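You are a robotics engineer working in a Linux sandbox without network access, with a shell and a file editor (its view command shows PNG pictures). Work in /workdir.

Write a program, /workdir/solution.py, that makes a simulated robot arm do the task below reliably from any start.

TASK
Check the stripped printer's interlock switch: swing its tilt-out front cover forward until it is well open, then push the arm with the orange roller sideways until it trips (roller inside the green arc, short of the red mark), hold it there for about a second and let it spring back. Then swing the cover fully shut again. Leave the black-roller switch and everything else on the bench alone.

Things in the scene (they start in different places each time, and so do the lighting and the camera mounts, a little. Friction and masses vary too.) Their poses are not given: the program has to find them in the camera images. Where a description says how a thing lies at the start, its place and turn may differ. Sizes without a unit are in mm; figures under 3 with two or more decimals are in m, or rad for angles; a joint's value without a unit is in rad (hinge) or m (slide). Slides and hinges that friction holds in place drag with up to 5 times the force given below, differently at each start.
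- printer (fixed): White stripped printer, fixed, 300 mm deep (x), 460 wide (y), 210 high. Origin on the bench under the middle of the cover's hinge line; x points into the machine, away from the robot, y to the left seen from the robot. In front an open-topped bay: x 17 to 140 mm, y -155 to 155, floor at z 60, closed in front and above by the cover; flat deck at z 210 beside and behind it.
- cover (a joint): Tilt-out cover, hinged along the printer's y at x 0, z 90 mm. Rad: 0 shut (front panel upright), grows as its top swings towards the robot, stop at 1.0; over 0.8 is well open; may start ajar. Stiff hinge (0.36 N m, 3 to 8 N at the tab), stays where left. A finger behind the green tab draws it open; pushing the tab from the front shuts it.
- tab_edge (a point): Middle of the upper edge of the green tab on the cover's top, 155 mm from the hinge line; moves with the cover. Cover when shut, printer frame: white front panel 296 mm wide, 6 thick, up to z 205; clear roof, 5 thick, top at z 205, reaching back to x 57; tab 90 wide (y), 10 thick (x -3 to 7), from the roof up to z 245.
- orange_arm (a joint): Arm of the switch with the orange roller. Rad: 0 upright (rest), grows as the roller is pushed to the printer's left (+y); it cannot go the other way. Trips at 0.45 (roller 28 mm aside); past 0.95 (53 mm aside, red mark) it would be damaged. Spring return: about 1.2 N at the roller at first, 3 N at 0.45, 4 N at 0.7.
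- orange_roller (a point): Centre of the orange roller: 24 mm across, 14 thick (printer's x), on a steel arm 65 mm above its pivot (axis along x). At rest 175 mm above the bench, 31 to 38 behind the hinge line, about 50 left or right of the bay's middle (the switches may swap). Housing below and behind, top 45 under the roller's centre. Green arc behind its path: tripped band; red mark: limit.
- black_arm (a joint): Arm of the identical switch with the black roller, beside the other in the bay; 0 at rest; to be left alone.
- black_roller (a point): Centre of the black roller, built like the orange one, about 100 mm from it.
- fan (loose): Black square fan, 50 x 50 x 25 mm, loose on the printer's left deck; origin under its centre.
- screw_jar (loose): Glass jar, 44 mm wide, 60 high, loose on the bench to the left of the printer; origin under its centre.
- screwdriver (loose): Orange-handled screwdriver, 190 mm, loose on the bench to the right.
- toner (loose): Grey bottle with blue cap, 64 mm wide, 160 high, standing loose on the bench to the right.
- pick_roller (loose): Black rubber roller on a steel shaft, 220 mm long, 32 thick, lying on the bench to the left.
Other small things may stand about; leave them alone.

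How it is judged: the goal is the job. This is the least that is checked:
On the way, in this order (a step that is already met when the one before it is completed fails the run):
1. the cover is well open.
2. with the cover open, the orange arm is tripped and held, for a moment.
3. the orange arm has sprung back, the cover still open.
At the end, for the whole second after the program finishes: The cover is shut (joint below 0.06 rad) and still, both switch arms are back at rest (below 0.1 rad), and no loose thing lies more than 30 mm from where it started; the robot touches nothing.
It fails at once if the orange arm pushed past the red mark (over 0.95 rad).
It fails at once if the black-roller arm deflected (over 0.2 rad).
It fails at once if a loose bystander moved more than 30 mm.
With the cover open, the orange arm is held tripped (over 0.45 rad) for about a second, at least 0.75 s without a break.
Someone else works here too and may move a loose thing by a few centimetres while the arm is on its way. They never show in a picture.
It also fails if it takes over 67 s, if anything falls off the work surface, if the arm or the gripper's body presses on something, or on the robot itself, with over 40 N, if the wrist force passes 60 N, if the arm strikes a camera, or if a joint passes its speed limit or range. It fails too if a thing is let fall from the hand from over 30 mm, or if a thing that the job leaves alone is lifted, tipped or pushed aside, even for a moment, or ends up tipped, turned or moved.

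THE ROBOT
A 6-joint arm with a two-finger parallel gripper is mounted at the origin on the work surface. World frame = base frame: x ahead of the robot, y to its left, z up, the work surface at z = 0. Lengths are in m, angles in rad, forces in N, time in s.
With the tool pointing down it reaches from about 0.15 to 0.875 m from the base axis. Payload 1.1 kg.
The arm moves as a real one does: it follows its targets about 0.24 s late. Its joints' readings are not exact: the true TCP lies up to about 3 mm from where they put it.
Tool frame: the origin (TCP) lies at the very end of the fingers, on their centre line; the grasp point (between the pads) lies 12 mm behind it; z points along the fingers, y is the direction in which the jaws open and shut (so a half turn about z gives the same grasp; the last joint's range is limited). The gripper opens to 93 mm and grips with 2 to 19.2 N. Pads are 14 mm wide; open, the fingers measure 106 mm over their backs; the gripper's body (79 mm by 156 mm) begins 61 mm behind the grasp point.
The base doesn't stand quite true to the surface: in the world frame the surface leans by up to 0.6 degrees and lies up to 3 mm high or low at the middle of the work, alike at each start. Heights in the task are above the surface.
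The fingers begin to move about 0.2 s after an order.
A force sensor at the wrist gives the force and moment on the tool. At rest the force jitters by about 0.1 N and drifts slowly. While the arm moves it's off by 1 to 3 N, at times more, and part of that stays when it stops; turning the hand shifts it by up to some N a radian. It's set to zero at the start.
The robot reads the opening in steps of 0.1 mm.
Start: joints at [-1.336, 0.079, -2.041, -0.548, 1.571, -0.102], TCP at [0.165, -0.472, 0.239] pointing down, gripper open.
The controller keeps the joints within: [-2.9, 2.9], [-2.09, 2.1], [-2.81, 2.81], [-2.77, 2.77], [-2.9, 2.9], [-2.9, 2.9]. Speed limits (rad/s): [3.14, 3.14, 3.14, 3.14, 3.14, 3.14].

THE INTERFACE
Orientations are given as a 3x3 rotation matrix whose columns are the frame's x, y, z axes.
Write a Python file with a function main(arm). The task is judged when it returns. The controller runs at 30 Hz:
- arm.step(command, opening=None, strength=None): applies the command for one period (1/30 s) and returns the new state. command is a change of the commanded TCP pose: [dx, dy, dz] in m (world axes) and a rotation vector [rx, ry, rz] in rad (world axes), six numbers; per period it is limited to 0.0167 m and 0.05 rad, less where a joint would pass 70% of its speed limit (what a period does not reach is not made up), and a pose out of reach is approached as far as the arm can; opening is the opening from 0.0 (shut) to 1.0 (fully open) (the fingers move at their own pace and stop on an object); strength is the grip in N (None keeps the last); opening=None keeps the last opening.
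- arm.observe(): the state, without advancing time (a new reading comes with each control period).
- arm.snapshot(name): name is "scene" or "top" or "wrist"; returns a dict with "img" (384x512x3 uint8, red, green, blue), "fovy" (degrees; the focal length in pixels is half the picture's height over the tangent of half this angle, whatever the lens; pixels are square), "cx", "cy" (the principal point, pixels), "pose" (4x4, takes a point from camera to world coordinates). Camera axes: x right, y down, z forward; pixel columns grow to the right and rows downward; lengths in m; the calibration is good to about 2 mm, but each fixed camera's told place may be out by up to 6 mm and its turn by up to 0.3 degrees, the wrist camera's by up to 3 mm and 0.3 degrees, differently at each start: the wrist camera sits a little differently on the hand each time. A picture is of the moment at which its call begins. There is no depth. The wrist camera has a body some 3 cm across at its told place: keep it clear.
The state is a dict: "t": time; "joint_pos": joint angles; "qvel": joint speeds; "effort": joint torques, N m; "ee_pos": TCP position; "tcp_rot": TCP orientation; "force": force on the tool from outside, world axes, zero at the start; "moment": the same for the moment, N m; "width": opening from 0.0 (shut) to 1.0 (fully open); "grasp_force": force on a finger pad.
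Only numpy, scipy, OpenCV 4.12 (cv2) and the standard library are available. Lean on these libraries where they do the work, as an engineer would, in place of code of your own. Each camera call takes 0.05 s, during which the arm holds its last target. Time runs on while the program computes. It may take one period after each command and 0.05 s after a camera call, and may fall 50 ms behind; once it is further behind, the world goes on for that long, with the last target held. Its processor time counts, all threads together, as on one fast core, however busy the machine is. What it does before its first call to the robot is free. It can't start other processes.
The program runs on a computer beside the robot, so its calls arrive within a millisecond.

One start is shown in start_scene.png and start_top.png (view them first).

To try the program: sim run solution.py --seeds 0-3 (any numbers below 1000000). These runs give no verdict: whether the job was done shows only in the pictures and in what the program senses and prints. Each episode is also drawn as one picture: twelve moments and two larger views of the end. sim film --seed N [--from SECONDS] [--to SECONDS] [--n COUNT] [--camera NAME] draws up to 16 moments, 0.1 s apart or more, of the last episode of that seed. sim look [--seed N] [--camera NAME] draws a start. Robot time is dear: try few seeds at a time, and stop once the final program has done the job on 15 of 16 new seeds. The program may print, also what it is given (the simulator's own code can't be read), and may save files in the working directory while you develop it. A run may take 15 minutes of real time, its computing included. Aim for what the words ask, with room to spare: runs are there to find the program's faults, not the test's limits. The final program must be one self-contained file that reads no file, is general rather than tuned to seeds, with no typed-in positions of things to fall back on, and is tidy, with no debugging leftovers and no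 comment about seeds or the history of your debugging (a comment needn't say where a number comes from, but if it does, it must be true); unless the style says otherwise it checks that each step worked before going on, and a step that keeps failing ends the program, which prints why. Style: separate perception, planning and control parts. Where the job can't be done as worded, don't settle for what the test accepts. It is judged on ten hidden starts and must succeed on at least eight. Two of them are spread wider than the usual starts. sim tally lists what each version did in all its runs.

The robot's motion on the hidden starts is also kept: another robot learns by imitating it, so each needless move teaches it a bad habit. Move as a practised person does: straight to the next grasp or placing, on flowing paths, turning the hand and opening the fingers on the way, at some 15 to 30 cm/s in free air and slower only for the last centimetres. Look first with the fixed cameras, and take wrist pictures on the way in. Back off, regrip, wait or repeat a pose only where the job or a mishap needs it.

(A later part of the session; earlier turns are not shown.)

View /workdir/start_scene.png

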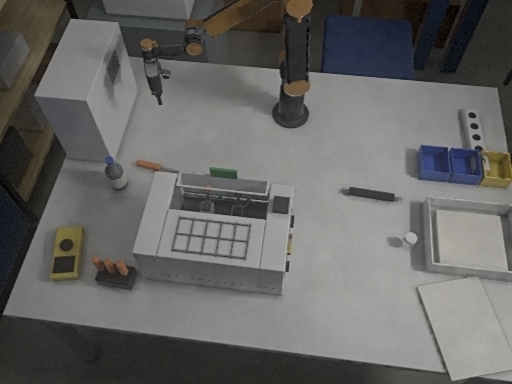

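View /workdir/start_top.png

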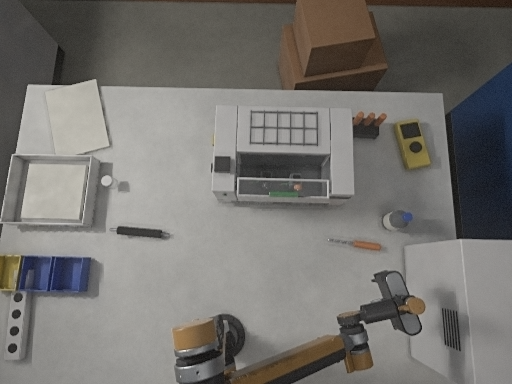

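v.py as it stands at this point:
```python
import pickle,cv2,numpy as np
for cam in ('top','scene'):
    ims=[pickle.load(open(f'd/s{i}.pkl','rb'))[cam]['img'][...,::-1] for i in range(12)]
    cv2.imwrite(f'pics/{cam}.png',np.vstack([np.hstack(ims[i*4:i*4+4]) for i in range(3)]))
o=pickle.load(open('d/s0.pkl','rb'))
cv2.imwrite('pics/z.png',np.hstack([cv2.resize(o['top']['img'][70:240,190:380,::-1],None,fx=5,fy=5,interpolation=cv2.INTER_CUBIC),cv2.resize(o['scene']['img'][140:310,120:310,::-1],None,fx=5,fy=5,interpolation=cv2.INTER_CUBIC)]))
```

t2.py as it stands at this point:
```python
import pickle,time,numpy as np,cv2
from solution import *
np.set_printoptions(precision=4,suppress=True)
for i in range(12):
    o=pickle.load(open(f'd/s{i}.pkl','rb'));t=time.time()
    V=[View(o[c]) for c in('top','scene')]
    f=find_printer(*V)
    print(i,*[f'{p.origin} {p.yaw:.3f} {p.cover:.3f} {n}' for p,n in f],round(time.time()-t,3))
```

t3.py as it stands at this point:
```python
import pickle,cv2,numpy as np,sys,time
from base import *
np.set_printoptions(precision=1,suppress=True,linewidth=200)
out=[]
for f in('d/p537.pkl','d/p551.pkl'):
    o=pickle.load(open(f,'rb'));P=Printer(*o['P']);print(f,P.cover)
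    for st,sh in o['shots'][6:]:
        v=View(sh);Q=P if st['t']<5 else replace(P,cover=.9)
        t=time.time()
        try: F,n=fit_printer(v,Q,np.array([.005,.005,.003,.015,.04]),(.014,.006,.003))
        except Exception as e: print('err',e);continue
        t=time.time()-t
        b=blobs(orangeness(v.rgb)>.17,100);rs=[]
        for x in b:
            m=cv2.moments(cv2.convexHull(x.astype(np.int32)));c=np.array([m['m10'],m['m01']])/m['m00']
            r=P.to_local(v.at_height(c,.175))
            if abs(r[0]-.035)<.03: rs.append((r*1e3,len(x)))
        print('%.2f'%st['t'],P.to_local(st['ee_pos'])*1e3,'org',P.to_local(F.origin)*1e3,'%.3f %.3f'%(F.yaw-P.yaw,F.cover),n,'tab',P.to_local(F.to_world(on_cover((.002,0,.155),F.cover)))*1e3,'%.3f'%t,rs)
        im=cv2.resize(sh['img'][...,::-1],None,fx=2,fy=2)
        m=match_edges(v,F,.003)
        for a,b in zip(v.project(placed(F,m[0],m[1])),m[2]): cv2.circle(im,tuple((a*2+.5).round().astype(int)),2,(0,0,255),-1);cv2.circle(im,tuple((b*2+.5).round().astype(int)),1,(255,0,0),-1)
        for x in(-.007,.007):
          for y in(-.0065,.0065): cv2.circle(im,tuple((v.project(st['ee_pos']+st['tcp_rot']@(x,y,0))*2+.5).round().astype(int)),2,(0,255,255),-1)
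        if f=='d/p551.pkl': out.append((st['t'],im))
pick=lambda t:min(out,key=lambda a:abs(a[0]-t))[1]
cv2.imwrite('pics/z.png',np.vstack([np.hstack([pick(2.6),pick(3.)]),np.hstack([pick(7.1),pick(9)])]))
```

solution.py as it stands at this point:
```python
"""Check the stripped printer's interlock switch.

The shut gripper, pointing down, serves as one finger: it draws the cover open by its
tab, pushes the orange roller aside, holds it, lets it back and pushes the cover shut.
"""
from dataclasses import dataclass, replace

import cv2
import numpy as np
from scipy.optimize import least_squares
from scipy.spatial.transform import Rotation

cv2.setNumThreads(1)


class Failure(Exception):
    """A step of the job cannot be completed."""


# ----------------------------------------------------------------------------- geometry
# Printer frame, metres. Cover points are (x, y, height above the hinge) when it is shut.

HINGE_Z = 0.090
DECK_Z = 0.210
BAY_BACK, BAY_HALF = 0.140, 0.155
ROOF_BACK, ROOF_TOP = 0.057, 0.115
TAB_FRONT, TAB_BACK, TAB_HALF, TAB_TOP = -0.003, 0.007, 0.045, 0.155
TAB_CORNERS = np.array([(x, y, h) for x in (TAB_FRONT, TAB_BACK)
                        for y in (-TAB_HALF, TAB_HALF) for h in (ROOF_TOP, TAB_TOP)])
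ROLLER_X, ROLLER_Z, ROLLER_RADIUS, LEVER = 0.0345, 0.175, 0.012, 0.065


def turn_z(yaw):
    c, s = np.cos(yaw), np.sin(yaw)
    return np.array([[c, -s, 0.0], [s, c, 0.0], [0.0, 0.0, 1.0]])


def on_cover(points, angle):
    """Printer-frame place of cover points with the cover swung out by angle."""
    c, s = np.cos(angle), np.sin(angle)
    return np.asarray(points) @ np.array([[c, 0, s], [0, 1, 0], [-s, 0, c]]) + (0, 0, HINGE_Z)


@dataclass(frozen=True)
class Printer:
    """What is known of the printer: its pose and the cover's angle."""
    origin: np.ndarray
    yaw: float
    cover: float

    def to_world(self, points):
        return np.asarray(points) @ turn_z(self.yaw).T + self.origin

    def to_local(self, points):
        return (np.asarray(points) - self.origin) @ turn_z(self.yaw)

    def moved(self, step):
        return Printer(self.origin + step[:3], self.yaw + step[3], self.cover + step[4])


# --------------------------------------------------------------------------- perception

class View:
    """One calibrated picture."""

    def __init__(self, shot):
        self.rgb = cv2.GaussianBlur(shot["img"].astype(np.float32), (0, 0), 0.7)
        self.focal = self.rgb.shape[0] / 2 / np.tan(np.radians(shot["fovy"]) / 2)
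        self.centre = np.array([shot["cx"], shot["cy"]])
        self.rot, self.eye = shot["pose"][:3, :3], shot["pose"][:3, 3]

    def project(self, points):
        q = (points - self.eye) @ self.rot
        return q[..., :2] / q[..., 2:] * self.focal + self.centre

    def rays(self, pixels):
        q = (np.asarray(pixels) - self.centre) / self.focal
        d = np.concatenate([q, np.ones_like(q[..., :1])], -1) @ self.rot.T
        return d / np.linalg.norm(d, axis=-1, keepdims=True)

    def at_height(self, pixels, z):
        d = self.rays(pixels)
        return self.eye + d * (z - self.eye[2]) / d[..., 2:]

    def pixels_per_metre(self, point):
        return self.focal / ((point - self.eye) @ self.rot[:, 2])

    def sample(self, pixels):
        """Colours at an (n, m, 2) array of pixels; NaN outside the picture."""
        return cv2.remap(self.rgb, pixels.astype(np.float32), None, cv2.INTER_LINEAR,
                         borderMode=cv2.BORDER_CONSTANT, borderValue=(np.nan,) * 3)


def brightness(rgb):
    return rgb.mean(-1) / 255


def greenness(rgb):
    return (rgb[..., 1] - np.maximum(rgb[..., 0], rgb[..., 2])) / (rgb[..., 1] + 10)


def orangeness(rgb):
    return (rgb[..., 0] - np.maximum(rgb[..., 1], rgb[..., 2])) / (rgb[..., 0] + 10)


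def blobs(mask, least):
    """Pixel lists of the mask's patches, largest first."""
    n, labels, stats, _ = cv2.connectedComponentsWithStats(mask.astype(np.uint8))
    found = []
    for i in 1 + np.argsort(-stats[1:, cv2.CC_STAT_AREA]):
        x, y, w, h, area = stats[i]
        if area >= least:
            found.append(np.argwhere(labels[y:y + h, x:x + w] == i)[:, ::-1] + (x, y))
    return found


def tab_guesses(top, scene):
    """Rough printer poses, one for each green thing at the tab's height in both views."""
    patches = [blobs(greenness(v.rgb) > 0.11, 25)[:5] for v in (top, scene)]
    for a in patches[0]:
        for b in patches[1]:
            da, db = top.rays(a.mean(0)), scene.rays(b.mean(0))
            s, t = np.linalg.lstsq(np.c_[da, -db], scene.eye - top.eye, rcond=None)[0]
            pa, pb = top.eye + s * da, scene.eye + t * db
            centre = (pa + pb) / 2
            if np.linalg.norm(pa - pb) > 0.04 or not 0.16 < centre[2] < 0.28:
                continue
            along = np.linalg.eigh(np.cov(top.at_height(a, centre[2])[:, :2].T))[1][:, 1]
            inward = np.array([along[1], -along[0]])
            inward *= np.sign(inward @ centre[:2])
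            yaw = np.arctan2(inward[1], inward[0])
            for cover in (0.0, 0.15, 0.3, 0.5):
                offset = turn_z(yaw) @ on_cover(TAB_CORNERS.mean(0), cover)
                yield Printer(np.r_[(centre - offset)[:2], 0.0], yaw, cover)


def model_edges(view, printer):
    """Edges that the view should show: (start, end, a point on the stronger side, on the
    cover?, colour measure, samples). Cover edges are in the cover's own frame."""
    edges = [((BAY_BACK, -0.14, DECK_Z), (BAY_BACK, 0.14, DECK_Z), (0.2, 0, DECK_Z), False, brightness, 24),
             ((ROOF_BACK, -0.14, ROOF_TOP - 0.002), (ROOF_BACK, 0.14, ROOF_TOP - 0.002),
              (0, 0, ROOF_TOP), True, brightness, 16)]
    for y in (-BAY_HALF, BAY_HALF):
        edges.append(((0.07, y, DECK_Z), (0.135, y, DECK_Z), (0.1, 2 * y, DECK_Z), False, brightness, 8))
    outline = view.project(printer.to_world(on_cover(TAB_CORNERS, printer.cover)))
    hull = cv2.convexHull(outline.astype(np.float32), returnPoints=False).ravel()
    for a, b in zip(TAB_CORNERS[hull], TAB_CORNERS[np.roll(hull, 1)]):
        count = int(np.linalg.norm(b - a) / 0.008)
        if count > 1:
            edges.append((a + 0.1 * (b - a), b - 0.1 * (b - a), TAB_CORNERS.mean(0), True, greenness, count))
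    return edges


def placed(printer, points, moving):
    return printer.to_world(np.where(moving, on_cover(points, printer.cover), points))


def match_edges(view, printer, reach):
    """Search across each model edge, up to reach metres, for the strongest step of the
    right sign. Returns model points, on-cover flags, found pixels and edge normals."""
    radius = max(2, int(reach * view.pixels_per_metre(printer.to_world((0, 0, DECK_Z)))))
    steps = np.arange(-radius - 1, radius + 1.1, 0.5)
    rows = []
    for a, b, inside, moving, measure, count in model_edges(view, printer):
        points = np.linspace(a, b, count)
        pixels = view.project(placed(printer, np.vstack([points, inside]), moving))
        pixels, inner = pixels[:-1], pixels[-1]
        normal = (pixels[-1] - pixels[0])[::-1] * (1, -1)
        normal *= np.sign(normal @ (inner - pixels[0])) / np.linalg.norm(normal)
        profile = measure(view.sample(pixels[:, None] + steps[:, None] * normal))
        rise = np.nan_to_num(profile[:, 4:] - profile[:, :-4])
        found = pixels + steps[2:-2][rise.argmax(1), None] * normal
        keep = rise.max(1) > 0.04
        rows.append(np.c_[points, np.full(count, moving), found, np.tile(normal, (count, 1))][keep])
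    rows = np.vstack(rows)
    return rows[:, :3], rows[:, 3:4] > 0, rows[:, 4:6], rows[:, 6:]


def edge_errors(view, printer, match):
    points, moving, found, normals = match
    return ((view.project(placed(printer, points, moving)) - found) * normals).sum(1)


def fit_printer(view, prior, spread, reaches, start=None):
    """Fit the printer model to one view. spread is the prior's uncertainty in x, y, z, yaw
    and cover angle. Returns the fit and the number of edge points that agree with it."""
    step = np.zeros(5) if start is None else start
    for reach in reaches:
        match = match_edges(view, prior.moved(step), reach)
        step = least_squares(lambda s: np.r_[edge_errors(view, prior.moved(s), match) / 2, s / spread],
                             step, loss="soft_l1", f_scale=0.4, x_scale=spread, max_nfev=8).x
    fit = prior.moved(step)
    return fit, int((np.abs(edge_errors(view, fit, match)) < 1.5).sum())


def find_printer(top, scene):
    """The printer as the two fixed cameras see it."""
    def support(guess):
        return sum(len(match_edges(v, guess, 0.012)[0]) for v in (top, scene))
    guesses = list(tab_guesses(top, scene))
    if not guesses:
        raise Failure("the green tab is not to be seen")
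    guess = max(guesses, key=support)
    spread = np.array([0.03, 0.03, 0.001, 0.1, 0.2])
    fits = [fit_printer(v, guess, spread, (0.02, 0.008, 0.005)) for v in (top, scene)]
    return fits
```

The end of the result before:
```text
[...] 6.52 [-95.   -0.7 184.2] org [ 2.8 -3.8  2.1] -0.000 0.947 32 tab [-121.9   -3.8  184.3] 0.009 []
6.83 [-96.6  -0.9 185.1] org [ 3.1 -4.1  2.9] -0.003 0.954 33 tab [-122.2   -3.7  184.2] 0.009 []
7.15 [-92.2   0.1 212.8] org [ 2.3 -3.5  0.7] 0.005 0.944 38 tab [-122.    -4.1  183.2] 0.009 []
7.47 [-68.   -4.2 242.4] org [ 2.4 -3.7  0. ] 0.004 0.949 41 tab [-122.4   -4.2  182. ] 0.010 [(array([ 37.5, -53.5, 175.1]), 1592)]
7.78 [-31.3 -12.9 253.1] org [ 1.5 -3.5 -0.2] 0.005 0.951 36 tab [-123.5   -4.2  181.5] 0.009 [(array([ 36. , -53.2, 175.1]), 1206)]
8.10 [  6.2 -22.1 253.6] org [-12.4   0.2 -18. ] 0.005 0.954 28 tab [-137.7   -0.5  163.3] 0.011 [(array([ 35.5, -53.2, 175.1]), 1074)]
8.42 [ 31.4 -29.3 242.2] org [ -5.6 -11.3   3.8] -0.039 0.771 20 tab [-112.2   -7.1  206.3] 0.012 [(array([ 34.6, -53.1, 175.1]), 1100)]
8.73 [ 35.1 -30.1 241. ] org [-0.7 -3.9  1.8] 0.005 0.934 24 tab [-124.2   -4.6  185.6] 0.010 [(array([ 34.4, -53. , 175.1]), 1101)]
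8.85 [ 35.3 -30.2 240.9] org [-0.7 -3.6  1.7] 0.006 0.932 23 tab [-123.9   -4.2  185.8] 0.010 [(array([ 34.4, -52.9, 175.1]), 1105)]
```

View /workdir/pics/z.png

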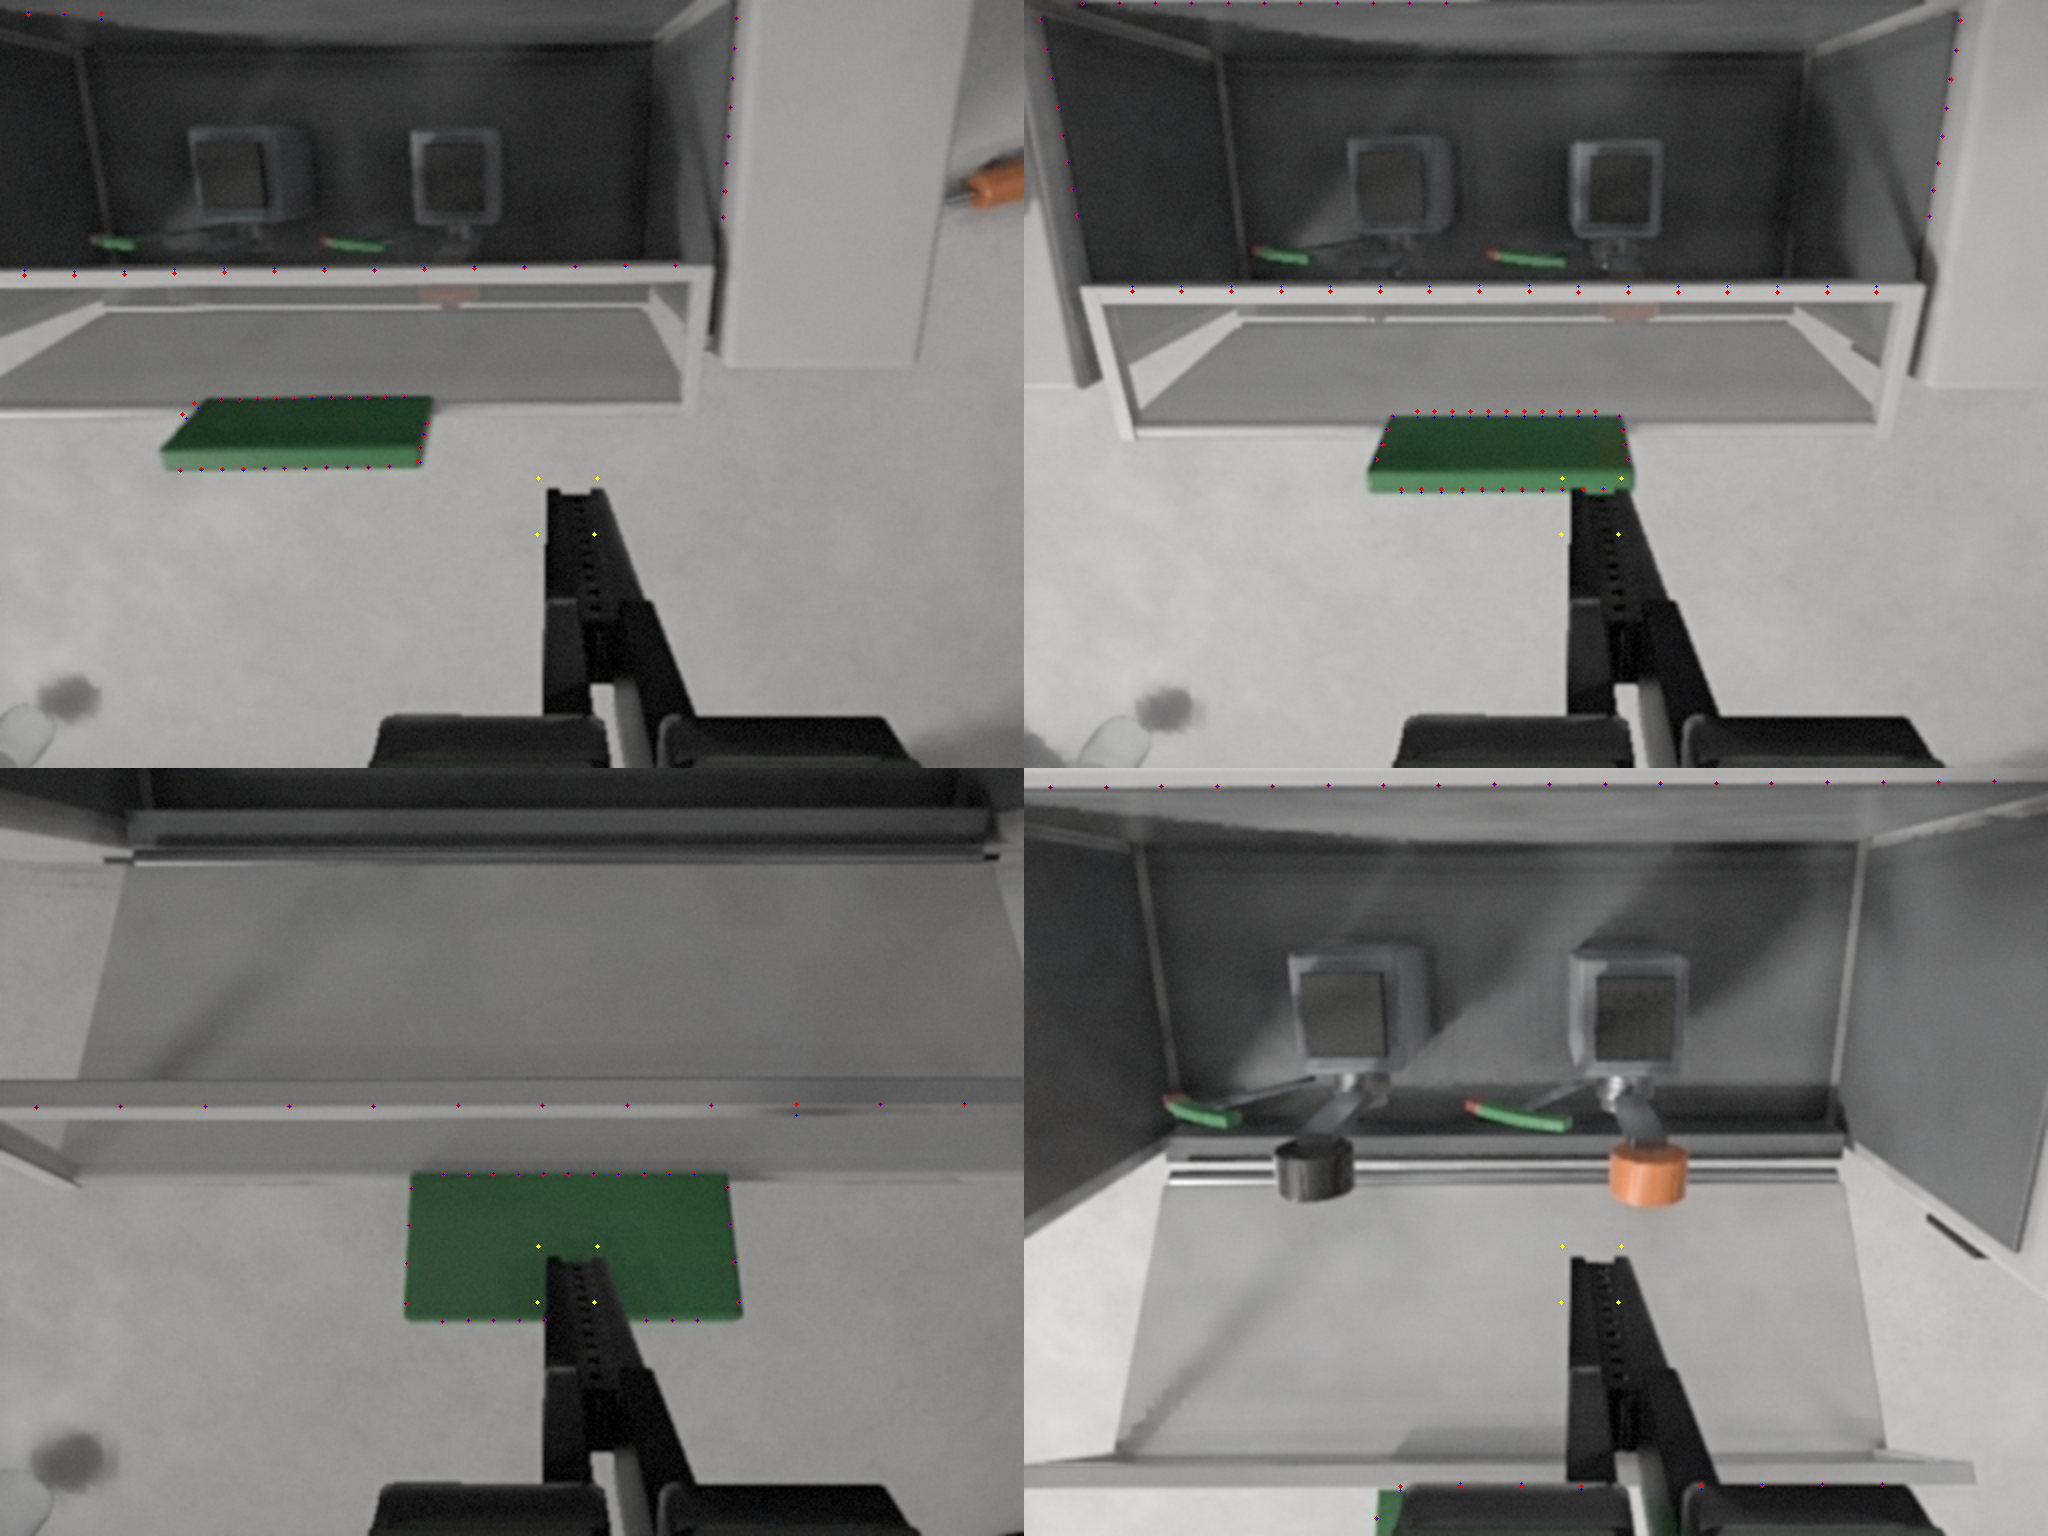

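```bash
cd /workdir; cat > solution.py <<'E'
"""Check the stripped printer's interlock switch.

The shut gripper, pointing down, serves as one finger: it draws the cover open by its
tab, pushes the orange roller aside, holds it, lets it back and pushes the cover shut.
The fixed cameras find the printer; wrist pictures taken on the move refine that and
check each step.
"""
from dataclasses import dataclass, replace

import cv2
import numpy as np
from scipy.optimize import least_squares
from scipy.spatial.transform import Rotation

cv2.setNumThreads(1)


class Failure(Exception):
    """The job cannot be completed."""


class Mishap(Exception):
    """A step went wrong in a way that another try may mend."""


# ============================================================================= geometry
# Printer frame, metres. Cover points are (x, y, height above the hinge) when it is shut.

HINGE_Z, DECK_Z = 0.090, 0.210
BAY_BACK, BAY_HALF = 0.140, 0.155
ROOF_BACK, ROOF_BOTTOM, ROOF_TOP = 0.057, 0.110, 0.115
TAB_FRONT, TAB_BACK, TAB_HALF, TAB_TOP = -0.003, 0.007, 0.045, 0.155
TAB_CORNERS = np.array([(x, y, h) for x in (TAB_FRONT, TAB_BACK)
                        for y in (-TAB_HALF, TAB_HALF) for h in (ROOF_TOP, TAB_TOP)])
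TAB_CENTRE = TAB_CORNERS.mean(0)
ROLLER_X, ROLLER_Z, ROLLER_RADIUS, LEVER = 0.0345, 0.175, 0.012, 0.065
FINGER_HALF = 0.007


def turn_z(yaw):
    c, s = np.cos(yaw), np.sin(yaw)
    return np.array([[c, -s, 0.0], [s, c, 0.0], [0.0, 0.0, 1.0]])


def on_cover(points, angle):
    """Printer-frame place of cover points with the cover swung out by angle."""
    c, s = np.cos(angle), np.sin(angle)
    return np.asarray(points) @ np.array([[c, 0, s], [0, 1, 0], [-s, 0, c]]) + (0, 0, HINGE_Z)


def roller_at(rest, angle):
    """Printer-frame centre of a roller whose arm is turned by angle."""
    return rest + LEVER * np.array([0.0, np.sin(angle), np.cos(angle) - 1])


@dataclass(frozen=True)
class Printer:
    """The printer's pose in the world and its cover's angle."""
    origin: np.ndarray
    yaw: float
    cover: float

    def to_world(self, points):
        return np.asarray(points) @ turn_z(self.yaw).T + self.origin

    def to_local(self, points):
        return (np.asarray(points) - self.origin) @ turn_z(self.yaw)

    def moved(self, step):
        return Printer(self.origin + step[:3], self.yaw + step[3], self.cover + step[4])


# =========================================================================== perception

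# Uncertainty of (x, y, z, yaw, cover angle) before each kind of fit.
SPREAD_GUESS = np.array([0.03, 0.03, 0.001, 0.1, 0.2])
SPREAD_FIXED = np.array([0.006, 0.006, 0.002, 0.015, 0.02])
SPREAD_COVER = np.array([0.001, 0.002, 0.001, 0.005, 0.2])


class View:
    """One calibrated picture."""

    def __init__(self, shot):
        self.rgb = cv2.GaussianBlur(shot["img"].astype(np.float32), (0, 0), 0.7)
        self.focal = self.rgb.shape[0] / 2 / np.tan(np.radians(shot["fovy"]) / 2)
        self.centre = np.array([shot["cx"], shot["cy"]])
        self.rot, self.eye = shot["pose"][:3, :3], shot["pose"][:3, 3]

    def project(self, points):
        q = (points - self.eye) @ self.rot
        return q[..., :2] / q[..., 2:] * self.focal + self.centre

    def rays(self, pixels):
        q = (np.asarray(pixels) - self.centre) / self.focal
        return np.concatenate([q, np.ones_like(q[..., :1])], -1) @ self.rot.T

    def at_height(self, pixels, z):
        d = self.rays(pixels)
        return self.eye + d * (z - self.eye[2]) / d[..., 2:]

    def pixels_per_metre(self, point):
        return self.focal / max(0.05, (point - self.eye) @ self.rot[:, 2])

    def sample(self, pixels):
        """Colours at an (n, m, 2) array of pixels; NaN outside the picture."""
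        return cv2.remap(self.rgb, pixels.astype(np.float32), None, cv2.INTER_LINEAR,
                         borderMode=cv2.BORDER_CONSTANT, borderValue=(np.nan,) * 3)


def brightness(rgb):
    return rgb.mean(-1) / 255


def greenness(rgb):
    return (rgb[..., 1] - np.maximum(rgb[..., 0], rgb[..., 2])) / (rgb[..., 1] + 10)


def orangeness(rgb):
    return (rgb[..., 0] - np.maximum(rgb[..., 1], rgb[..., 2])) / (rgb[..., 0] + 20)


def blobs(mask, least):
    """Pixel lists of the mask's patches, largest first."""
    _, labels, stats, _ = cv2.connectedComponentsWithStats(mask.astype(np.uint8))
    found = []
    for i in 1 + np.argsort(-stats[1:, cv2.CC_STAT_AREA]):
        x, y, w, h, area = stats[i]
        if area >= least:
            found.append(np.argwhere(labels[y:y + h, x:x + w] == i)[:, ::-1] + (x, y))
    return found


@dataclass(frozen=True)
class Edge:
    """A straight model edge across which a colour measure rises towards `inside`."""
    start: tuple
    end: tuple
    inside: tuple
    moves: bool
    measure: object
    samples: int


def tab_edges(view, printer):
    """The green tab's outline as this view sees it."""
    outline = view.project(printer.to_world(on_cover(TAB_CORNERS, printer.cover)))
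    hull = cv2.convexHull(outline.astype(np.float32), returnPoints=False).ravel()
    edges = []
    for a, b in zip(TAB_CORNERS[hull], TAB_CORNERS[np.roll(hull, 1)]):
        samples = int(np.linalg.norm(b - a) / 0.007)
        if samples > 1:
            edges.append(Edge(0.9 * a + 0.1 * b, 0.1 * a + 0.9 * b, TAB_CENTRE, True, greenness, samples))
    return edges


def printer_edges(view, printer):
    """The tab's outline, and the white roof frame and deck against the dark bay."""
    h = ROOF_BOTTOM if printer.to_local(view.eye)[0] > ROOF_BACK else ROOF_TOP
    edges = [Edge((BAY_BACK, -0.14, DECK_Z), (BAY_BACK, 0.14, DECK_Z), (0.2, 0, DECK_Z), False, brightness, 24),
             Edge((ROOF_BACK, -0.14, h), (ROOF_BACK, 0.14, h), (0, 0, h), True, brightness, 16)]
    edges += [Edge((0.07, y, DECK_Z), (0.135, y, DECK_Z), (0.1, 2 * y, DECK_Z), False, brightness, 8)
              for y in (-BAY_HALF, BAY_HALF)]
    return edges + tab_edges(view, printer)


def placed(printer, points, moves):
    return printer.to_world(np.where(moves, on_cover(points, printer.cover), points))


def match_edges(view, printer, model, reach):
    """Search across each model edge, up to reach metres, for the strongest rise.
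    Returns model points, their on-the-cover flags, the pixels found and edge normals."""
    scale = view.pixels_per_metre(printer.to_world(on_cover(TAB_CENTRE, printer.cover)))
    radius = max(2, int(reach * scale))
    steps = np.arange(-radius - 1, radius + 1.1, 0.5)
    rows = [np.empty((0, 8))]
    for edge in model(view, printer):
        points = np.linspace(edge.start, edge.end, edge.samples)
        pixels = view.project(placed(printer, np.vstack([points, edge.inside]), edge.moves))
        pixels, inside = pixels[:-1], pixels[-1]
        normal = (pixels[-1] - pixels[0])[::-1] * (1, -1)
        normal *= np.sign(normal @ (inside - pixels[0])) / np.linalg.norm(normal)
        profile = edge.measure(view.sample(pixels[:, None] + steps[:, None] * normal))
        rise = np.nan_to_num(profile[:, 4:] - profile[:, :-4])
        found = pixels + steps[2:-2][rise.argmax(1), None] * normal
        row = np.c_[points, np.full(edge.samples, edge.moves), found, np.tile(normal, (edge.samples, 1))]
        rows.append(row[rise.max(1) > 0.05])
    rows = np.vstack(rows)
    return rows[:, :3], rows[:, 3:4] > 0, rows[:, 4:6], rows[:, 6:]


def edge_errors(view, printer, match):
    points, moves, found, normals = match
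    return ((view.project(placed(printer, points, moves)) - found) * normals).sum(1)


def fit_printer(view, prior, model, spread):
    """Fit a model's edges to one view. Returns the printer and how many points agree."""
    step = np.zeros(5)
    for reach in (0.02, 0.008, 0.004):
        match = match_edges(view, prior.moved(step), model, reach)

        def residuals(s):
            return np.r_[np.arcsinh(edge_errors(view, prior.moved(s), match)) / 2, s / spread]
        step = least_squares(residuals, step, x_scale=spread, max_nfev=8).x
    fit = prior.moved(step)
    return fit, int((np.abs(edge_errors(view, fit, match)) < 2.5).sum())


def printer_guesses(top, scene):
    """Rough printer poses for each green thing that both views show at the tab's height."""
    in_top, in_scene = (blobs(greenness(v.rgb) > 0.11, 25)[:5] for v in (top, scene))
    for a in in_top:
        for b in in_scene:
            da, db = top.rays(a.mean(0)), scene.rays(b.mean(0))
            s, t = np.linalg.lstsq(np.c_[da, -db], scene.eye - top.eye, rcond=None)[0]
            pa, pb = top.eye + s * da, scene.eye + t * db
            centre = (pa + pb) / 2
            if np.linalg.norm(pa - pb) > 0.04 or not 0.16 < centre[2] < 0.28:
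                continue
            inward = np.linalg.eigh(np.cov(top.at_height(a, centre[2])[:, :2].T))[1][:, 0]
            inward *= np.sign(inward @ centre[:2])
            for yaw in np.arctan2(inward[1], inward[0]) + np.array([0.0, -0.1, 0.1]):
                for cover in (0.05, 0.2, 0.35, 0.5):
                    origin = centre - turn_z(yaw) @ on_cover(TAB_CENTRE, cover)
                    yield Printer(origin * (1, 1, 0), yaw, cover)


def find_printer(top, scene):
    """The printer as the two fixed cameras see it."""
    guess = max(printer_guesses(top, scene), default=None,
                key=lambda g: sum(len(match_edges(v, g, printer_edges, 0.012)[0]) for v in (top, scene)))
    if guess is None:
        raise Mishap("the fixed cameras do not show the green tab")
    fits = [fit_printer(view, guess, printer_edges, SPREAD_GUESS) for view in (top, scene)]
    fits = [fit for fit, agreeing in fits if agreeing >= 55]
    if not fits:
        raise Mishap("the printer's outline does not fit the fixed cameras' pictures")
    return Printer(np.mean([f.origin for f in fits], 0), np.mean([f.yaw for f in fits]),
                   max(0.0, np.mean([f.cover for f in fits])))


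def refine_printer(view, printer):
    """The printer corrected by a wrist view of its tab, or None if that does not fit."""
    fit, agreeing = fit_printer(view, printer, tab_edges, SPREAD_FIXED)
    return fit if agreeing >= 16 else None


def measure_cover(view, printer):
    """The cover's angle, whatever it is now, from a wrist view; None if the tab is hidden."""
    guess = max((replace(printer, cover=a) for a in np.linspace(0, 1, 11)),
                key=lambda g: len(match_edges(view, g, tab_edges, 0.009)[0]))
    fit, agreeing = fit_printer(view, guess, tab_edges, SPREAD_COVER)
    return fit.cover if agreeing >= 14 else None


def find_roller(view, printer, height=ROLLER_Z):
    """Printer-frame centre of the orange roller, taken to be at this height, or None."""
    for patch in blobs(orangeness(view.rgb) > 0.18, 100):
        moments = cv2.moments(cv2.convexHull(patch.astype(np.int32)))
        if moments["m00"] == 0:
            continue
        pixel = np.array([moments["m10"], moments["m01"]]) / moments["m00"]
        point = view.at_height(pixel, printer.origin[2] + height)
        width = np.ptp(patch[:, 0]) / view.pixels_per_metre(point)
        centre = printer.to_local(point)
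        if abs(centre[0] - ROLLER_X) < 0.025 and abs(centre[1]) < 0.13 and 0.016 < width < 0.034:
            return centre
    return None


def measure_switch(view, printer, rest, expected):
    """The orange arm's angle from how far aside its roller is; None if that is hidden."""
    centre = find_roller(view, printer, roller_at(rest, expected)[2])
    return None if centre is None else np.arcsin(np.clip((centre[1] - rest[1]) / LEVER, -1, 1))


# ============================================================================= planning
# A route is a list of (fingertip point in the printer frame, speed on the way there,
# distance over which its corner is rounded).

PERIOD = 1 / 30
ACCELERATION = 0.8
TRAVEL, NEAR, WORK, CREEP = 0.27, 0.16, 0.10, 0.025
COVER_OPEN, SWITCH_HELD = 0.92, 0.71
OVER_TAB, OVER_ROOF = 0.300, 0.245
CREEP_FROM, CREEP_PAST = 0.04, 0.025


def timed_path(printer, start, route):
    """World points one period apart along a route, from rest to rest."""
    points = np.vstack([start, printer.to_world([w[0] for w in route])])
    legs = np.diff(points, axis=0)
    lengths = np.linalg.norm(legs, axis=1) + 1e-9
    dense, limit = [points[:1]], [[0.0]]
    for i, (_, speed, rounding) in enumerate(route):
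        here, corner = dense[-1][-1], points[i + 1]
        cut = min(rounding, np.linalg.norm(corner - here), 0.6 * lengths[i + 1]) if i + 1 < len(route) else 0
        entry = corner - cut * legs[i] / lengths[i]
        dense.append(np.linspace(here, entry, int(np.linalg.norm(entry - here) / 0.001) + 3)[1:])
        limit.append(np.full(len(dense[-1]), speed))
        if cut > 0:
            leave = corner + cut * legs[i + 1] / lengths[i + 1]
            u = np.linspace(0, 1, int(cut / 0.0005) + 3)[1:, None]
            dense.append((1 - u) ** 2 * entry + 2 * u * (1 - u) * corner + u ** 2 * leave)
            limit.append(np.linspace(speed, route[i + 1][1], len(u)))
    dense, limit = np.vstack(dense), np.concatenate(limit)
    distinct = np.r_[True, np.linalg.norm(np.diff(dense, axis=0), axis=1) > 1e-6]
    dense, limit = dense[distinct], limit[distinct]
    if len(dense) < 3:
        return points[[0, -1]]

    s = np.r_[0, np.cumsum(np.linalg.norm(np.diff(dense, axis=0), axis=1))]
    bend = np.linalg.norm(np.gradient(np.gradient(dense, s, axis=0), s, axis=0), axis=1)
    squared = np.minimum(limit ** 2, ACCELERATION / (bend + 1e-6))
    squared[-1] = 0.0
    gain = 2 * ACCELERATION * s
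    squared = np.minimum.accumulate(squared - gain) + gain
    squared = np.minimum.accumulate((squared + gain)[::-1])[::-1] - gain
    speed = np.sqrt(np.maximum(squared, 1e-8))
    t = np.r_[0, np.cumsum(2 * np.diff(s) / (speed[1:] + speed[:-1]))]
    ticks = np.linspace(0, t[-1], int(np.ceil(t[-1] / PERIOD)) + 1)
    return np.column_stack([np.interp(ticks, t, dense[:, k]) for k in range(3)])


def hand_rotation(printer, lean=0.0):
    """Fingers down, jaws along the hinge, wrist camera over the bay. A lean raises the
    left end of the gripper's body."""
    return Rotation.from_euler("ZX", [printer.yaw, np.pi + lean])


def raised(point, z):
    return np.array([point[0], point[1], max(z, point[2])])


def behind_tab(angle, gap=0.0):
    """Fingertip whose front edge is at the tab's back face."""
    return on_cover((TAB_BACK + gap, 0, TAB_TOP - 0.016), angle) + (FINGER_HALF, 0, 0)


def before_tab(angle, gap=0.0):
    """Fingertip whose pad's side is at the tab's upper front edge; it reaches lower when
    the cover is open, where the edge would otherwise slip under it."""
    return on_cover((TAB_FRONT, 0, TAB_TOP), angle) - (FINGER_HALF + gap, 0, 0.018 + 0.010 * angle)


def beside_roller(rest, angle, gap=0.0):
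    """Fingertip at the roller's right side, a little below its centre."""
    return roller_at(rest, angle) - (0, ROLLER_RADIUS + FINGER_HALF + gap, 0.009 - 0.005 * angle)


def opening_route(cover):
    """Down behind the tab and round with it."""
    entry = behind_tab(cover, gap=0.017)
    arc = np.linspace(min(cover + 0.05, COVER_OPEN - 0.02), COVER_OPEN, 9)
    return ([(raised(entry, OVER_TAB), TRAVEL, 0.045), (entry, NEAR, 0.012)]
            + [(behind_tab(a), WORK, 0.008) for a in arc])


def roller_arc(rest, start, end):
    return [(beside_roller(rest, a), 0.07, 0.005) for a in np.linspace(start, end, 4)[1:]]


def tripping_route(here, rest):
    """Over the roof, down beside the roller and round with it."""
    entry = beside_roller(rest, 0.0, gap=0.013)
    return [(raised(here, OVER_ROOF), NEAR, 0.035), (raised(entry, OVER_ROOF), TRAVEL, 0.045),
            (entry, NEAR, 0.010)] + roller_arc(rest, 0.0, SWITCH_HELD)


def release_route(rest):
    """Back with the roller until it is at rest, and up out of the bay."""
    clear = beside_roller(rest, 0.0, gap=0.008)
    return [(clear, WORK, 0.010), (raised(clear, OVER_ROOF), NEAR, 0.04)]


def shutting_route(cover):
    """Down before the tab, round with it, and slowly on to find the stop."""
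    entry = before_tab(cover, gap=0.016)
    over = raised(entry, on_cover((TAB_BACK, 0, TAB_TOP), cover)[2] + 0.045)
    arc = np.linspace(max(cover - 0.03, CREEP_FROM + 0.02), CREEP_FROM, 9)
    return ([(over, TRAVEL, 0.04), (entry, NEAR, 0.010)] + [(before_tab(a), WORK, 0.008) for a in arc]
            + [(before_tab(0.0, gap=-CREEP_PAST), CREEP, 0.0)])


def leaving_route(here):
    """Off the tab, to where the wrist camera sees it."""
    return [(here + (-0.02, 0, 0), NEAR, 0.012), (here + (-0.04, 0, 0.035), NEAR, 0.0)]


# ============================================================================== control

class Hand:
    """Streams the shut gripper along timed paths while watching the wrist force."""

    MAX_MOVE, MAX_TURN, MAX_FORCE = 0.016, 0.048, 35.0
    BLEND = 0.35

    def __init__(self, arm):
        self.arm = arm
        self.state = arm.observe()
        self.target = np.array(self.state["ee_pos"])
        self.rotation = Rotation.from_matrix(self.state["tcp_rot"])
        self.speed = 0.0
        self.turn_to(self.rotation)

    @property
    def tip(self):
        return self.state["ee_pos"]

    @property
    def now(self):
        return self.arm.observe()["t"]

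    def look(self, camera="wrist"):
        return View(self.arm.snapshot(camera))

    def turn_to(self, rotation):
        """Begin a smooth turn that goes on during the moves that follow."""
        whole = (rotation * self.rotation.inv()).as_rotvec()
        self.turn = self.rotation, whole, self.now, 1.0 + 0.6 * np.linalg.norm(whole)

    def step(self, point):
        first, whole, began, duration = self.turn
        share = (1 - np.cos(np.pi * min(1.0, (self.now - began) / duration))) / 2
        turn = (Rotation.from_rotvec(share * whole) * first * self.rotation.inv()).as_rotvec()
        turn *= self.MAX_TURN / max(self.MAX_TURN, np.linalg.norm(turn))
        move = point - self.target
        move *= self.MAX_MOVE / max(self.MAX_MOVE, np.linalg.norm(move))
        before = self.state
        self.state = self.arm.step(np.r_[move, turn], opening=0.0)
        self.target = self.target + move
        self.rotation = Rotation.from_rotvec(turn) * self.rotation
        self.speed = np.linalg.norm(self.tip - before["ee_pos"]) / max(PERIOD, self.state["t"] - before["t"])

    def follow(self, path, until=None, join=False, guarded=True):
        """Follow a path, making up for time spent on pictures. Returns True as soon as
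        until() holds, False at the path's end. With join, the path is entered at its
        nearest point and the difference is blended away."""
        first = int(np.linalg.norm(path - self.target, axis=1).argmin()) if join else 0
        offset, index, began = self.target - path[first], first, self.now
        while index < len(path) - 1:
            elapsed = self.now - began + PERIOD
            index = min(index + 1.5, first + elapsed / PERIOD, len(path) - 1)
            point = np.array([np.interp(index, np.arange(len(path)), axis) for axis in path.T])
            self.step(point + offset * (1 + np.cos(np.pi * min(1.0, elapsed / self.BLEND))) / 2)
            if guarded and np.linalg.norm(self.state["force"]) > self.MAX_FORCE:
                raise Mishap("the finger ran into something")
            if until is not None and until():
                return True
        return False

    def hold(self, seconds):
        for _ in range(round(seconds / PERIOD)):
            self.step(self.target)

    def catch_up(self):
        """Let the lagging arm reach its target."""
        for _ in range(15):
            self.step(self.target)
            if self.speed < 0.015:
                return


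class StopSensor:
    """Tells the cover's stop from its hinge friction by the rise in pushing force."""

    RISE = 5.0

    def __init__(self, hand, printer):
        self.hand, self.printer = hand, printer
        self.pushes = []

    def __call__(self):
        x, _, z = self.printer.to_local(self.hand.tip) - before_tab(0.0)
        if x < -0.045 or z > 0.01:
            return False
        self.pushes.append(-self.hand.state["force"] @ turn_z(self.printer.yaw)[:, 0])
        return (x > -0.012 and len(self.pushes) > 6
                and min(self.pushes[-2:]) > np.median(self.pushes) + self.RISE)


# ================================================================================== job

class Job:
    TRIES = 3

    def __init__(self, arm):
        self.hand = Hand(arm)
        self.printer = None
        self.roller = None

    def run(self):
        for step in (self.locate, self.open_cover, self.trip_switch, self.shut_cover):
            for attempt in range(1, self.TRIES + 1):
                try:
                    step(retry=attempt > 1)
                    break
                except Mishap as mishap:
                    print(f"{step.__name__}, try {attempt}: {mishap}")
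                    self.back_off()
            else:
                raise Failure(f"{step.__name__} failed {self.TRIES} times")

    def here(self):
        return self.printer.to_local(self.hand.tip)

    def plan(self, route):
        return timed_path(self.printer, self.hand.target, route)

    def back_off(self):
        """Unload the finger and lift it clear of the printer."""
        if self.printer is None:
            return
        force = self.hand.state["force"] @ turn_z(self.printer.yaw)
        free = self.here() + 0.012 * force / max(5.0, np.linalg.norm(force))
        self.hand.turn_to(hand_rotation(self.printer))
        self.hand.follow(self.plan([(free, WORK, 0.008), (raised(free, OVER_TAB), NEAR, 0.0)]), guarded=False)
        self.hand.catch_up()

    def see_cover(self):
        angle = measure_cover(self.hand.look(), self.printer)
        if angle is None:
            raise Mishap("the wrist camera does not show the tab")
        self.printer = replace(self.printer, cover=angle)
        return angle

    def see_switch(self, expected):
        angle = measure_switch(self.hand.look(), self.printer, self.roller, expected)
        if angle is None:
            raise Mishap("the wrist camera does not show the orange roller")
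        return angle

    def go_and_look(self, x):
        """After a mishap: stand over the printer's middle line for a clear wrist view."""
        self.hand.follow(self.plan([(np.array([x, 0.0, OVER_TAB]), NEAR, 0.0)]))
        self.hand.catch_up()

    def locate(self, retry):
        self.printer = find_printer(self.hand.look("top"), self.hand.look("scene"))

    def open_cover(self, retry):
        hand = self.hand
        if retry:
            self.go_and_look(-0.06)
            self.see_cover()
        hand.turn_to(hand_rotation(self.printer))
        start, route = hand.target, opening_route(self.printer.cover)
        path = self.plan(route)
        for distance in (0.09, 0.05):
            hand.follow(path, join=True, until=lambda: np.linalg.norm(self.here() - route[0][0]) < distance)
            refined = refine_printer(hand.look(), self.printer)
            if refined is not None:
                break
        else:
            raise Mishap("the tab is not where the fixed cameras put it")
        self.printer = refined
        path = timed_path(refined, start, opening_route(refined.cover))

        # Half way round, the roof has uncovered the roller and the camera is right above it.
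        half_way = behind_tab(0.42)
        if hand.follow(path, join=True, until=lambda: np.all((self.here() < half_way + (0, 0, 0.01))[[0, 2]])):
            self.roller = find_roller(hand.look(), self.printer)
            hand.follow(path, join=True)
        hand.catch_up()
        angle = self.see_cover()
        if angle < 0.84:
            raise Mishap(f"the cover opened only to {angle:.2f} rad")
        print(f"cover open at {angle:.2f} rad")

    def trip_switch(self, retry):
        hand = self.hand
        if retry or self.roller is None:
            self.back_off()
            self.go_and_look(0.0)
            self.roller = find_roller(hand.look(), self.printer)
            if self.roller is None:
                raise Mishap("the wrist camera does not show the orange roller")
        if self.roller[1] > 0:  # on this side the gripper's body comes near the fan
            hand.turn_to(hand_rotation(self.printer, lean=0.15))
        hand.follow(self.plan(tripping_route(self.here(), self.roller)))

        aim = SWITCH_HELD
        for _ in range(self.TRIES):
            hand.catch_up()
            angle = self.see_switch(aim)
            if 0.55 < angle < 0.85:
                break
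            if angle < 0.25:
                raise Mishap("the finger missed the roller")
            corrected = aim + np.clip(0.68 - angle, -0.2, 0.2)
            hand.follow(self.plan(roller_arc(self.roller, aim, corrected)))
            aim = corrected
        else:
            raise Mishap(f"the roller is not well inside the green arc ({angle:.2f} rad)")
        hand.hold(0.5)
        angle = self.see_switch(aim)
        if angle < 0.5:
            raise Mishap("the roller slipped while it was held")
        print(f"switch held at {angle:.2f} rad")

    def shut_cover(self, retry):
        """Let the switch spring back on the way out of the bay, then shut the cover."""
        hand = self.hand
        hand.turn_to(hand_rotation(self.printer))
        if retry:
            self.go_and_look(-0.04)
            self.see_cover()
            path = self.plan(shutting_route(self.printer.cover))
        else:
            path = self.plan(release_route(self.roller) + shutting_route(self.printer.cover))
            hand.follow(path, until=lambda: self.here()[2] > 0.19)
            angle = self.see_switch(0.0)
            if angle > 0.1:
                raise Mishap(f"the switch has not sprung back ({angle:.2f} rad)")
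            print(f"switch back at {angle:.2f} rad")
        stopped = hand.follow(path, join=True, until=StopSensor(hand, self.printer))
        hand.follow(self.plan(leaving_route(self.here())), guarded=False)
        hand.catch_up()
        angle = self.see_cover()
        if angle > (0.07 if stopped else 0.02):
            raise Mishap(f"the cover is still open by {angle:.2f} rad")
        print(f"cover shut at {angle:.2f} rad" + (", against its stop" if stopped else ""))


def main(arm):
    try:
        Job(arm).run()
    except Failure as failure:
        print(f"stopped: {failure}")
E
cat > tail.py <<'E'

import pickle as _pk
_main=main
class _Rec:
    def __init__(s,a): s.a=a;s.log=[];s.shots=[]
    def observe(s): return s.a.observe()
    def step(s,c,**k):
        r=s.a.step(c,**k);s.log.append((np.array(c),r));return r
    def snapshot(s,n):
        st=s.a.observe();r=s.a.snapshot(n);s.shots.append((n,st,r));return r
def main(arm):
    r=_Rec(arm);j=Job(r)
    try: j.run()
    except Failure as f: print('stopped',f)
    finally:
        n='%05d'%(int(abs(r.shots[0][2]['pose'][0,3])*1e7)%100000)
        P=j.printer
        print('id',n,P.origin.round(3),round(P.yaw,2),'roller',None if j.roller is None else j.roller.round(4))
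        _pk.dump(dict(log=r.log,shots=r.shots,P=(P.origin,P.yaw,P.cover),roller=j.roller),open(f'd/r{n}.pkl','wb'))
E
cat > t4.py <<'E'
import pickle,time,numpy as np
from solution import *
np.set_printoptions(precision=4,suppress=True)
for i in range(12):
    o=pickle.load(open(f'd/s{i}.pkl','rb'));t=time.time()
    V=[View(o[c]) for c in('top','scene')]
    p=find_printer(*V);t=time.time()-t
    print(i,f'{p.origin} {p.yaw:.3f} {p.cover:.3f}',round(t,3),[(round(float(f.cover),3),n) for f,n in (fit_printer(v,p,printer_edges,SPREAD_GUESS) for v in V)])
for f in('d/p537.pkl','d/p551.pkl'):
    o=pickle.load(open(f,'rb'));P=Printer(*o['P']);Q=P
    for st,sh in o['shots'][6:17]:
        v=View(sh);t=time.time()
        if st['t']<5:
            F,n=fit_printer(v,P,tab_edges,SPREAD_FIXED)
            if st['t']<3:Q=F
            print('%.2f'%st['t'],P.to_local(F.origin),'%.3f %.3f'%(F.yaw-P.yaw,F.cover),n,P.to_local(F.to_world(on_cover((.002,0,.155),F.cover))),round(time.time()-t,3))
        else: print('%.2f'%st['t'],measure_cover(v,Q),round(time.time()-t,3))
E
python3 t4.py
```

```text
0 [ 0.6053 -0.0506 -0.    ] -0.243 0.134 0.05 [(0.089, 90), (0.175, 90)]
1 [ 0.5371 -0.0227 -0.    ] 0.382 0.092 0.044 [(0.088, 90), (0.096, 90)]
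2 [ 0.5516 -0.066  -0.0001] -0.725 0.078 0.045 [(0.051, 90), (0.1, 90)]
3 [ 0.5545 -0.0234 -0.0001] -0.251 0.121 0.047 [(0.093, 90), (0.146, 89)]
4 [ 0.6183  0.0026 -0.0001] -0.213 0.095 0.048 [(0.048, 90), (0.144, 90)]
5 [ 0.555  -0.0083 -0.    ] 0.080 0.049 0.043 [(0.037, 90), (0.064, 90)]
6 [ 0.4951 -0.1168 -0.    ] 0.057 0.022 0.043 [(-0.017, 90), (0.061, 89)]
7 [ 0.6213  0.0911 -0.    ] 0.002 0.000 0.045 [(-0.09, 90), (0.003, 90)]
8 [ 0.5925  0.1727 -0.    ] 0.064 0.110 0.045 [(0.074, 90), (0.146, 90)]
9 [ 0.6242 -0.0445 -0.    ] 0.140 0.168 0.044 [(0.156, 90), (0.182, 90)]
10 [ 0.6241 -0.0601 -0.0001] -0.178 0.006 0.046 [(-0.044, 90), (0.054, 89)]
11 [ 0.5607  0.0485 -0.    ] 0.059 0.019 0.044 [(-0.01, 90), (0.047, 90)]
2.27 [0. 0. 0.] 0.000 0.088 0 [-0.0116  0.      0.2446] 0.004
2.58 [-0.0088 -0.     -0.0006] 0.007 0.066 33 [-0.017  -0.0001  0.2441] 0.01
2.90 [-0.0073 -0.0006 -0.0017] 0.003 0.080 34 [-0.0178 -0.0007  0.2429] 0.01
3.22 [-0.0081 -0.0012 -0.0013] 0.001 0.080 31 [-0.0186 -0.0012  0.2433] 0.009
3.53 [-0.0076 -0.001  -0.0012] 0.004 0.085 28 [-0.0188 -0.0011  0.2434] 0.01
3.85 [-0.0075 -0.001  -0.0009] 0.007 0.087 27 [-0.0189 -0.001   0.2437] 0.009
4.17 [-0.0076 -0.0011 -0.0009] 0.006 0.086 28 [-0.019  -0.0011  0.2437] 0.008
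4.35 [-0.0077 -0.001  -0.0008] 0.005 0.086 28 [-0.019  -0.0011  0.2438] 0.009
6.67 0.8482796745563351 0.017
6.98 0.8517017177250822 0.016
7.30 0.8510434855568657 0.016
2.27 [-0.0033  0.0004 -0.0004] 0.006 0.066 24 [-0.0115  0.0004  0.2444] 0.01
2.58 [-0.0041 -0.0008 -0.0014] 0.012 0.062 29 [-0.0117 -0.0009  0.2434] 0.01
2.90 [-0.0042 -0.0025 -0.0018] 0.001 0.064 28 [-0.0121 -0.0025  0.243 ] 0.009
3.22 [-0.0047 -0.0036 -0.0027] -0.001 0.066 31 [-0.0129 -0.0036  0.2421] 0.01
3.53 [-0.005  -0.0038 -0.0032] 0.002 0.069 27 [-0.0137 -0.0038  0.2416] 0.01
3.85 [-0.0046 -0.0036 -0.0026] 0.003 0.074 27 [-0.0141 -0.0036  0.2421] 0.01
4.17 [-0.0048 -0.0036 -0.0029] 0.003 0.074 28 [-0.0143 -0.0036  0.2419] 0.01
6.52 0.8964916258465172 0.015
6.83 0.898268492020416 0.014
7.15 0.8982633363856491 0.014
7.47 0.9032103843715148 0.015
```

```bash
cd /workdir; python3 - <<'E'
s=open('solution.py').read()
a=s.index('def printer_edges');b=s.index('def placed')
s=s[:a]+'''def printer_edges(view, printer):
    """The tab's outline, and the white roof frame and deck against the dark bay. A rim
    counts only where it hides the wall below it, whose lining would pass for the edge."""
    eye = printer.to_local(view.eye)
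    h = ROOF_BOTTOM if eye[0] > ROOF_BACK else ROOF_TOP
    edges = [Edge((ROOF_BACK, -0.14, h), (ROOF_BACK, 0.14, h), (0, 0, h), True, brightness, 16)]
    if eye[0] > BAY_BACK:
        edges.append(Edge((BAY_BACK, -0.14, DECK_Z), (BAY_BACK, 0.14, DECK_Z), (0.2, 0, DECK_Z),
                          False, brightness, 24))
    if abs(eye[1]) > BAY_HALF:
        y = np.sign(eye[1]) * BAY_HALF
        edges.append(Edge((0.07, y, DECK_Z), (0.135, y, DECK_Z), (0.1, 2 * y, DECK_Z), False, brightness, 8))
    return edges + tab_edges(view, printer)


'''+s[b:]
a=s.index('    fits = [fit_printer(view, guess');b=s.index('def refine_printer')
s=s[:a]+'''    # Only the scene camera sees the bay's back rim, which tells the cover's angle.
    behind, agreeing_behind = fit_printer(scene, guess, printer_edges, SPREAD_GUESS)
    behind = replace(behind, cover=max(0.0, behind.cover))
    above, agreeing_above = fit_printer(top, behind, printer_edges, SPREAD_PLACE)
    if agreeing_behind < 50 or agreeing_above < 25:
        raise Mishap("the printer's outline does not fit the fixed cameras' pictures")
    return Printer((behind.origin + above.origin) / 2, (behind.yaw + above.yaw) / 2, behind.cover)


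'''+s[b:]
s=s.replace("SPREAD_FIXED = np.array([0.006, 0.006, 0.002, 0.015, 0.02])","SPREAD_PLACE = np.array([0.03, 0.03, 0.001, 0.1, 0.001])\nSPREAD_FIXED = np.array([0.006, 0.006, 0.002, 0.015, 0.01])")
s=s.replace("COVER_OPEN, SWITCH_HELD = 0.92","COVER_OPEN, SWITCH_HELD = 0.94")
open('solution.py','w').write(s)
E
python3 t4.py | head -12; cat solution.py tail.py > dev.py; sim run dev.py --seeds 5,0 || sim run dev.py --seeds 4-5
```

```text
0 [ 0.6109 -0.0523 -0.    ] -0.243 0.178 0.044 [(0.165, 50), (0.18, 82)]
1 [ 0.5377 -0.0224  0.    ] 0.384 0.098 0.04 [(0.095, 50), (0.097, 82)]
2 [ 0.5539 -0.0683 -0.    ] -0.728 0.103 0.045 [(0.099, 58), (0.105, 82)]
3 [ 0.5579 -0.0247 -0.    ] -0.252 0.147 0.04 [(0.133, 58), (0.144, 81)]
4 [ 0.624   0.0011 -0.    ] -0.214 0.142 0.041 [(0.13, 58), (0.145, 82)]
5 [ 0.5567 -0.0083 -0.    ] 0.078 0.062 0.039 [(0.039, 50), (0.064, 74)]
6 [ 0.5001 -0.1171 -0.    ] 0.055 0.062 0.042 [(0.025, 50), (0.062, 74)]
7 [0.6271 0.0911 0.    ] 0.006 0.005 0.039 [(-0.012, 58), (0.004, 74)]
8 [ 0.597  0.173 -0.   ] 0.064 0.145 0.042 [(0.126, 58), (0.146, 82)]
9 [ 0.6257 -0.0448 -0.    ] 0.136 0.179 0.041 [(0.171, 50), (0.18, 74)]
10 [ 0.6302 -0.0614 -0.    ] -0.178 0.058 0.042 [(0.04, 50), (0.056, 82)]
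11 [ 0.5639  0.0481 -0.    ] 0.060 0.046 0.041 [(-0.008, 50), (0.046, 74)]
seed 5: stopped at 11.07 s: the force at the wrist passed 60 N (11.07 s)
  peaks (forces smoothed over 0.04 s; joint_speed as a share of its limit): {'wrist_N': 62.15, 'joint_speed': 0.22}
  printed:
    cover open at 0.91 rad
    switch held at 0.73 rad
    switch back at -0.00 rad
    shut_cover, try 1: the finger ran into something
    id 27543 [ 0.557 -0.006 -0.002] 0.09 roller [0.0337 0.0508 0.175 ]
seed 0: stopped at 11.06 s: the force at the wrist passed 60 N (11.06 s)
  peaks (forces smoothed over 0.04 s; joint_speed as a share of its limit): {'wrist_N': 62.49, 'joint_speed': 0.21}
  printed:
    cover open at 0.92 rad
    switch held at 0.67 rad
    switch back at 0.04 rad
    shut_cover, try 1: the finger ran into something
    id 95029 [ 0.607 -0.051 -0.003] -0.24 roller [ 0.0357 -0.05    0.175 ]
seed 0 drawn, picture: /workdir/pics/film_24_0.png
seed 5 drawn, picture: /workdir/pics/film_24_5.png
2 run
```

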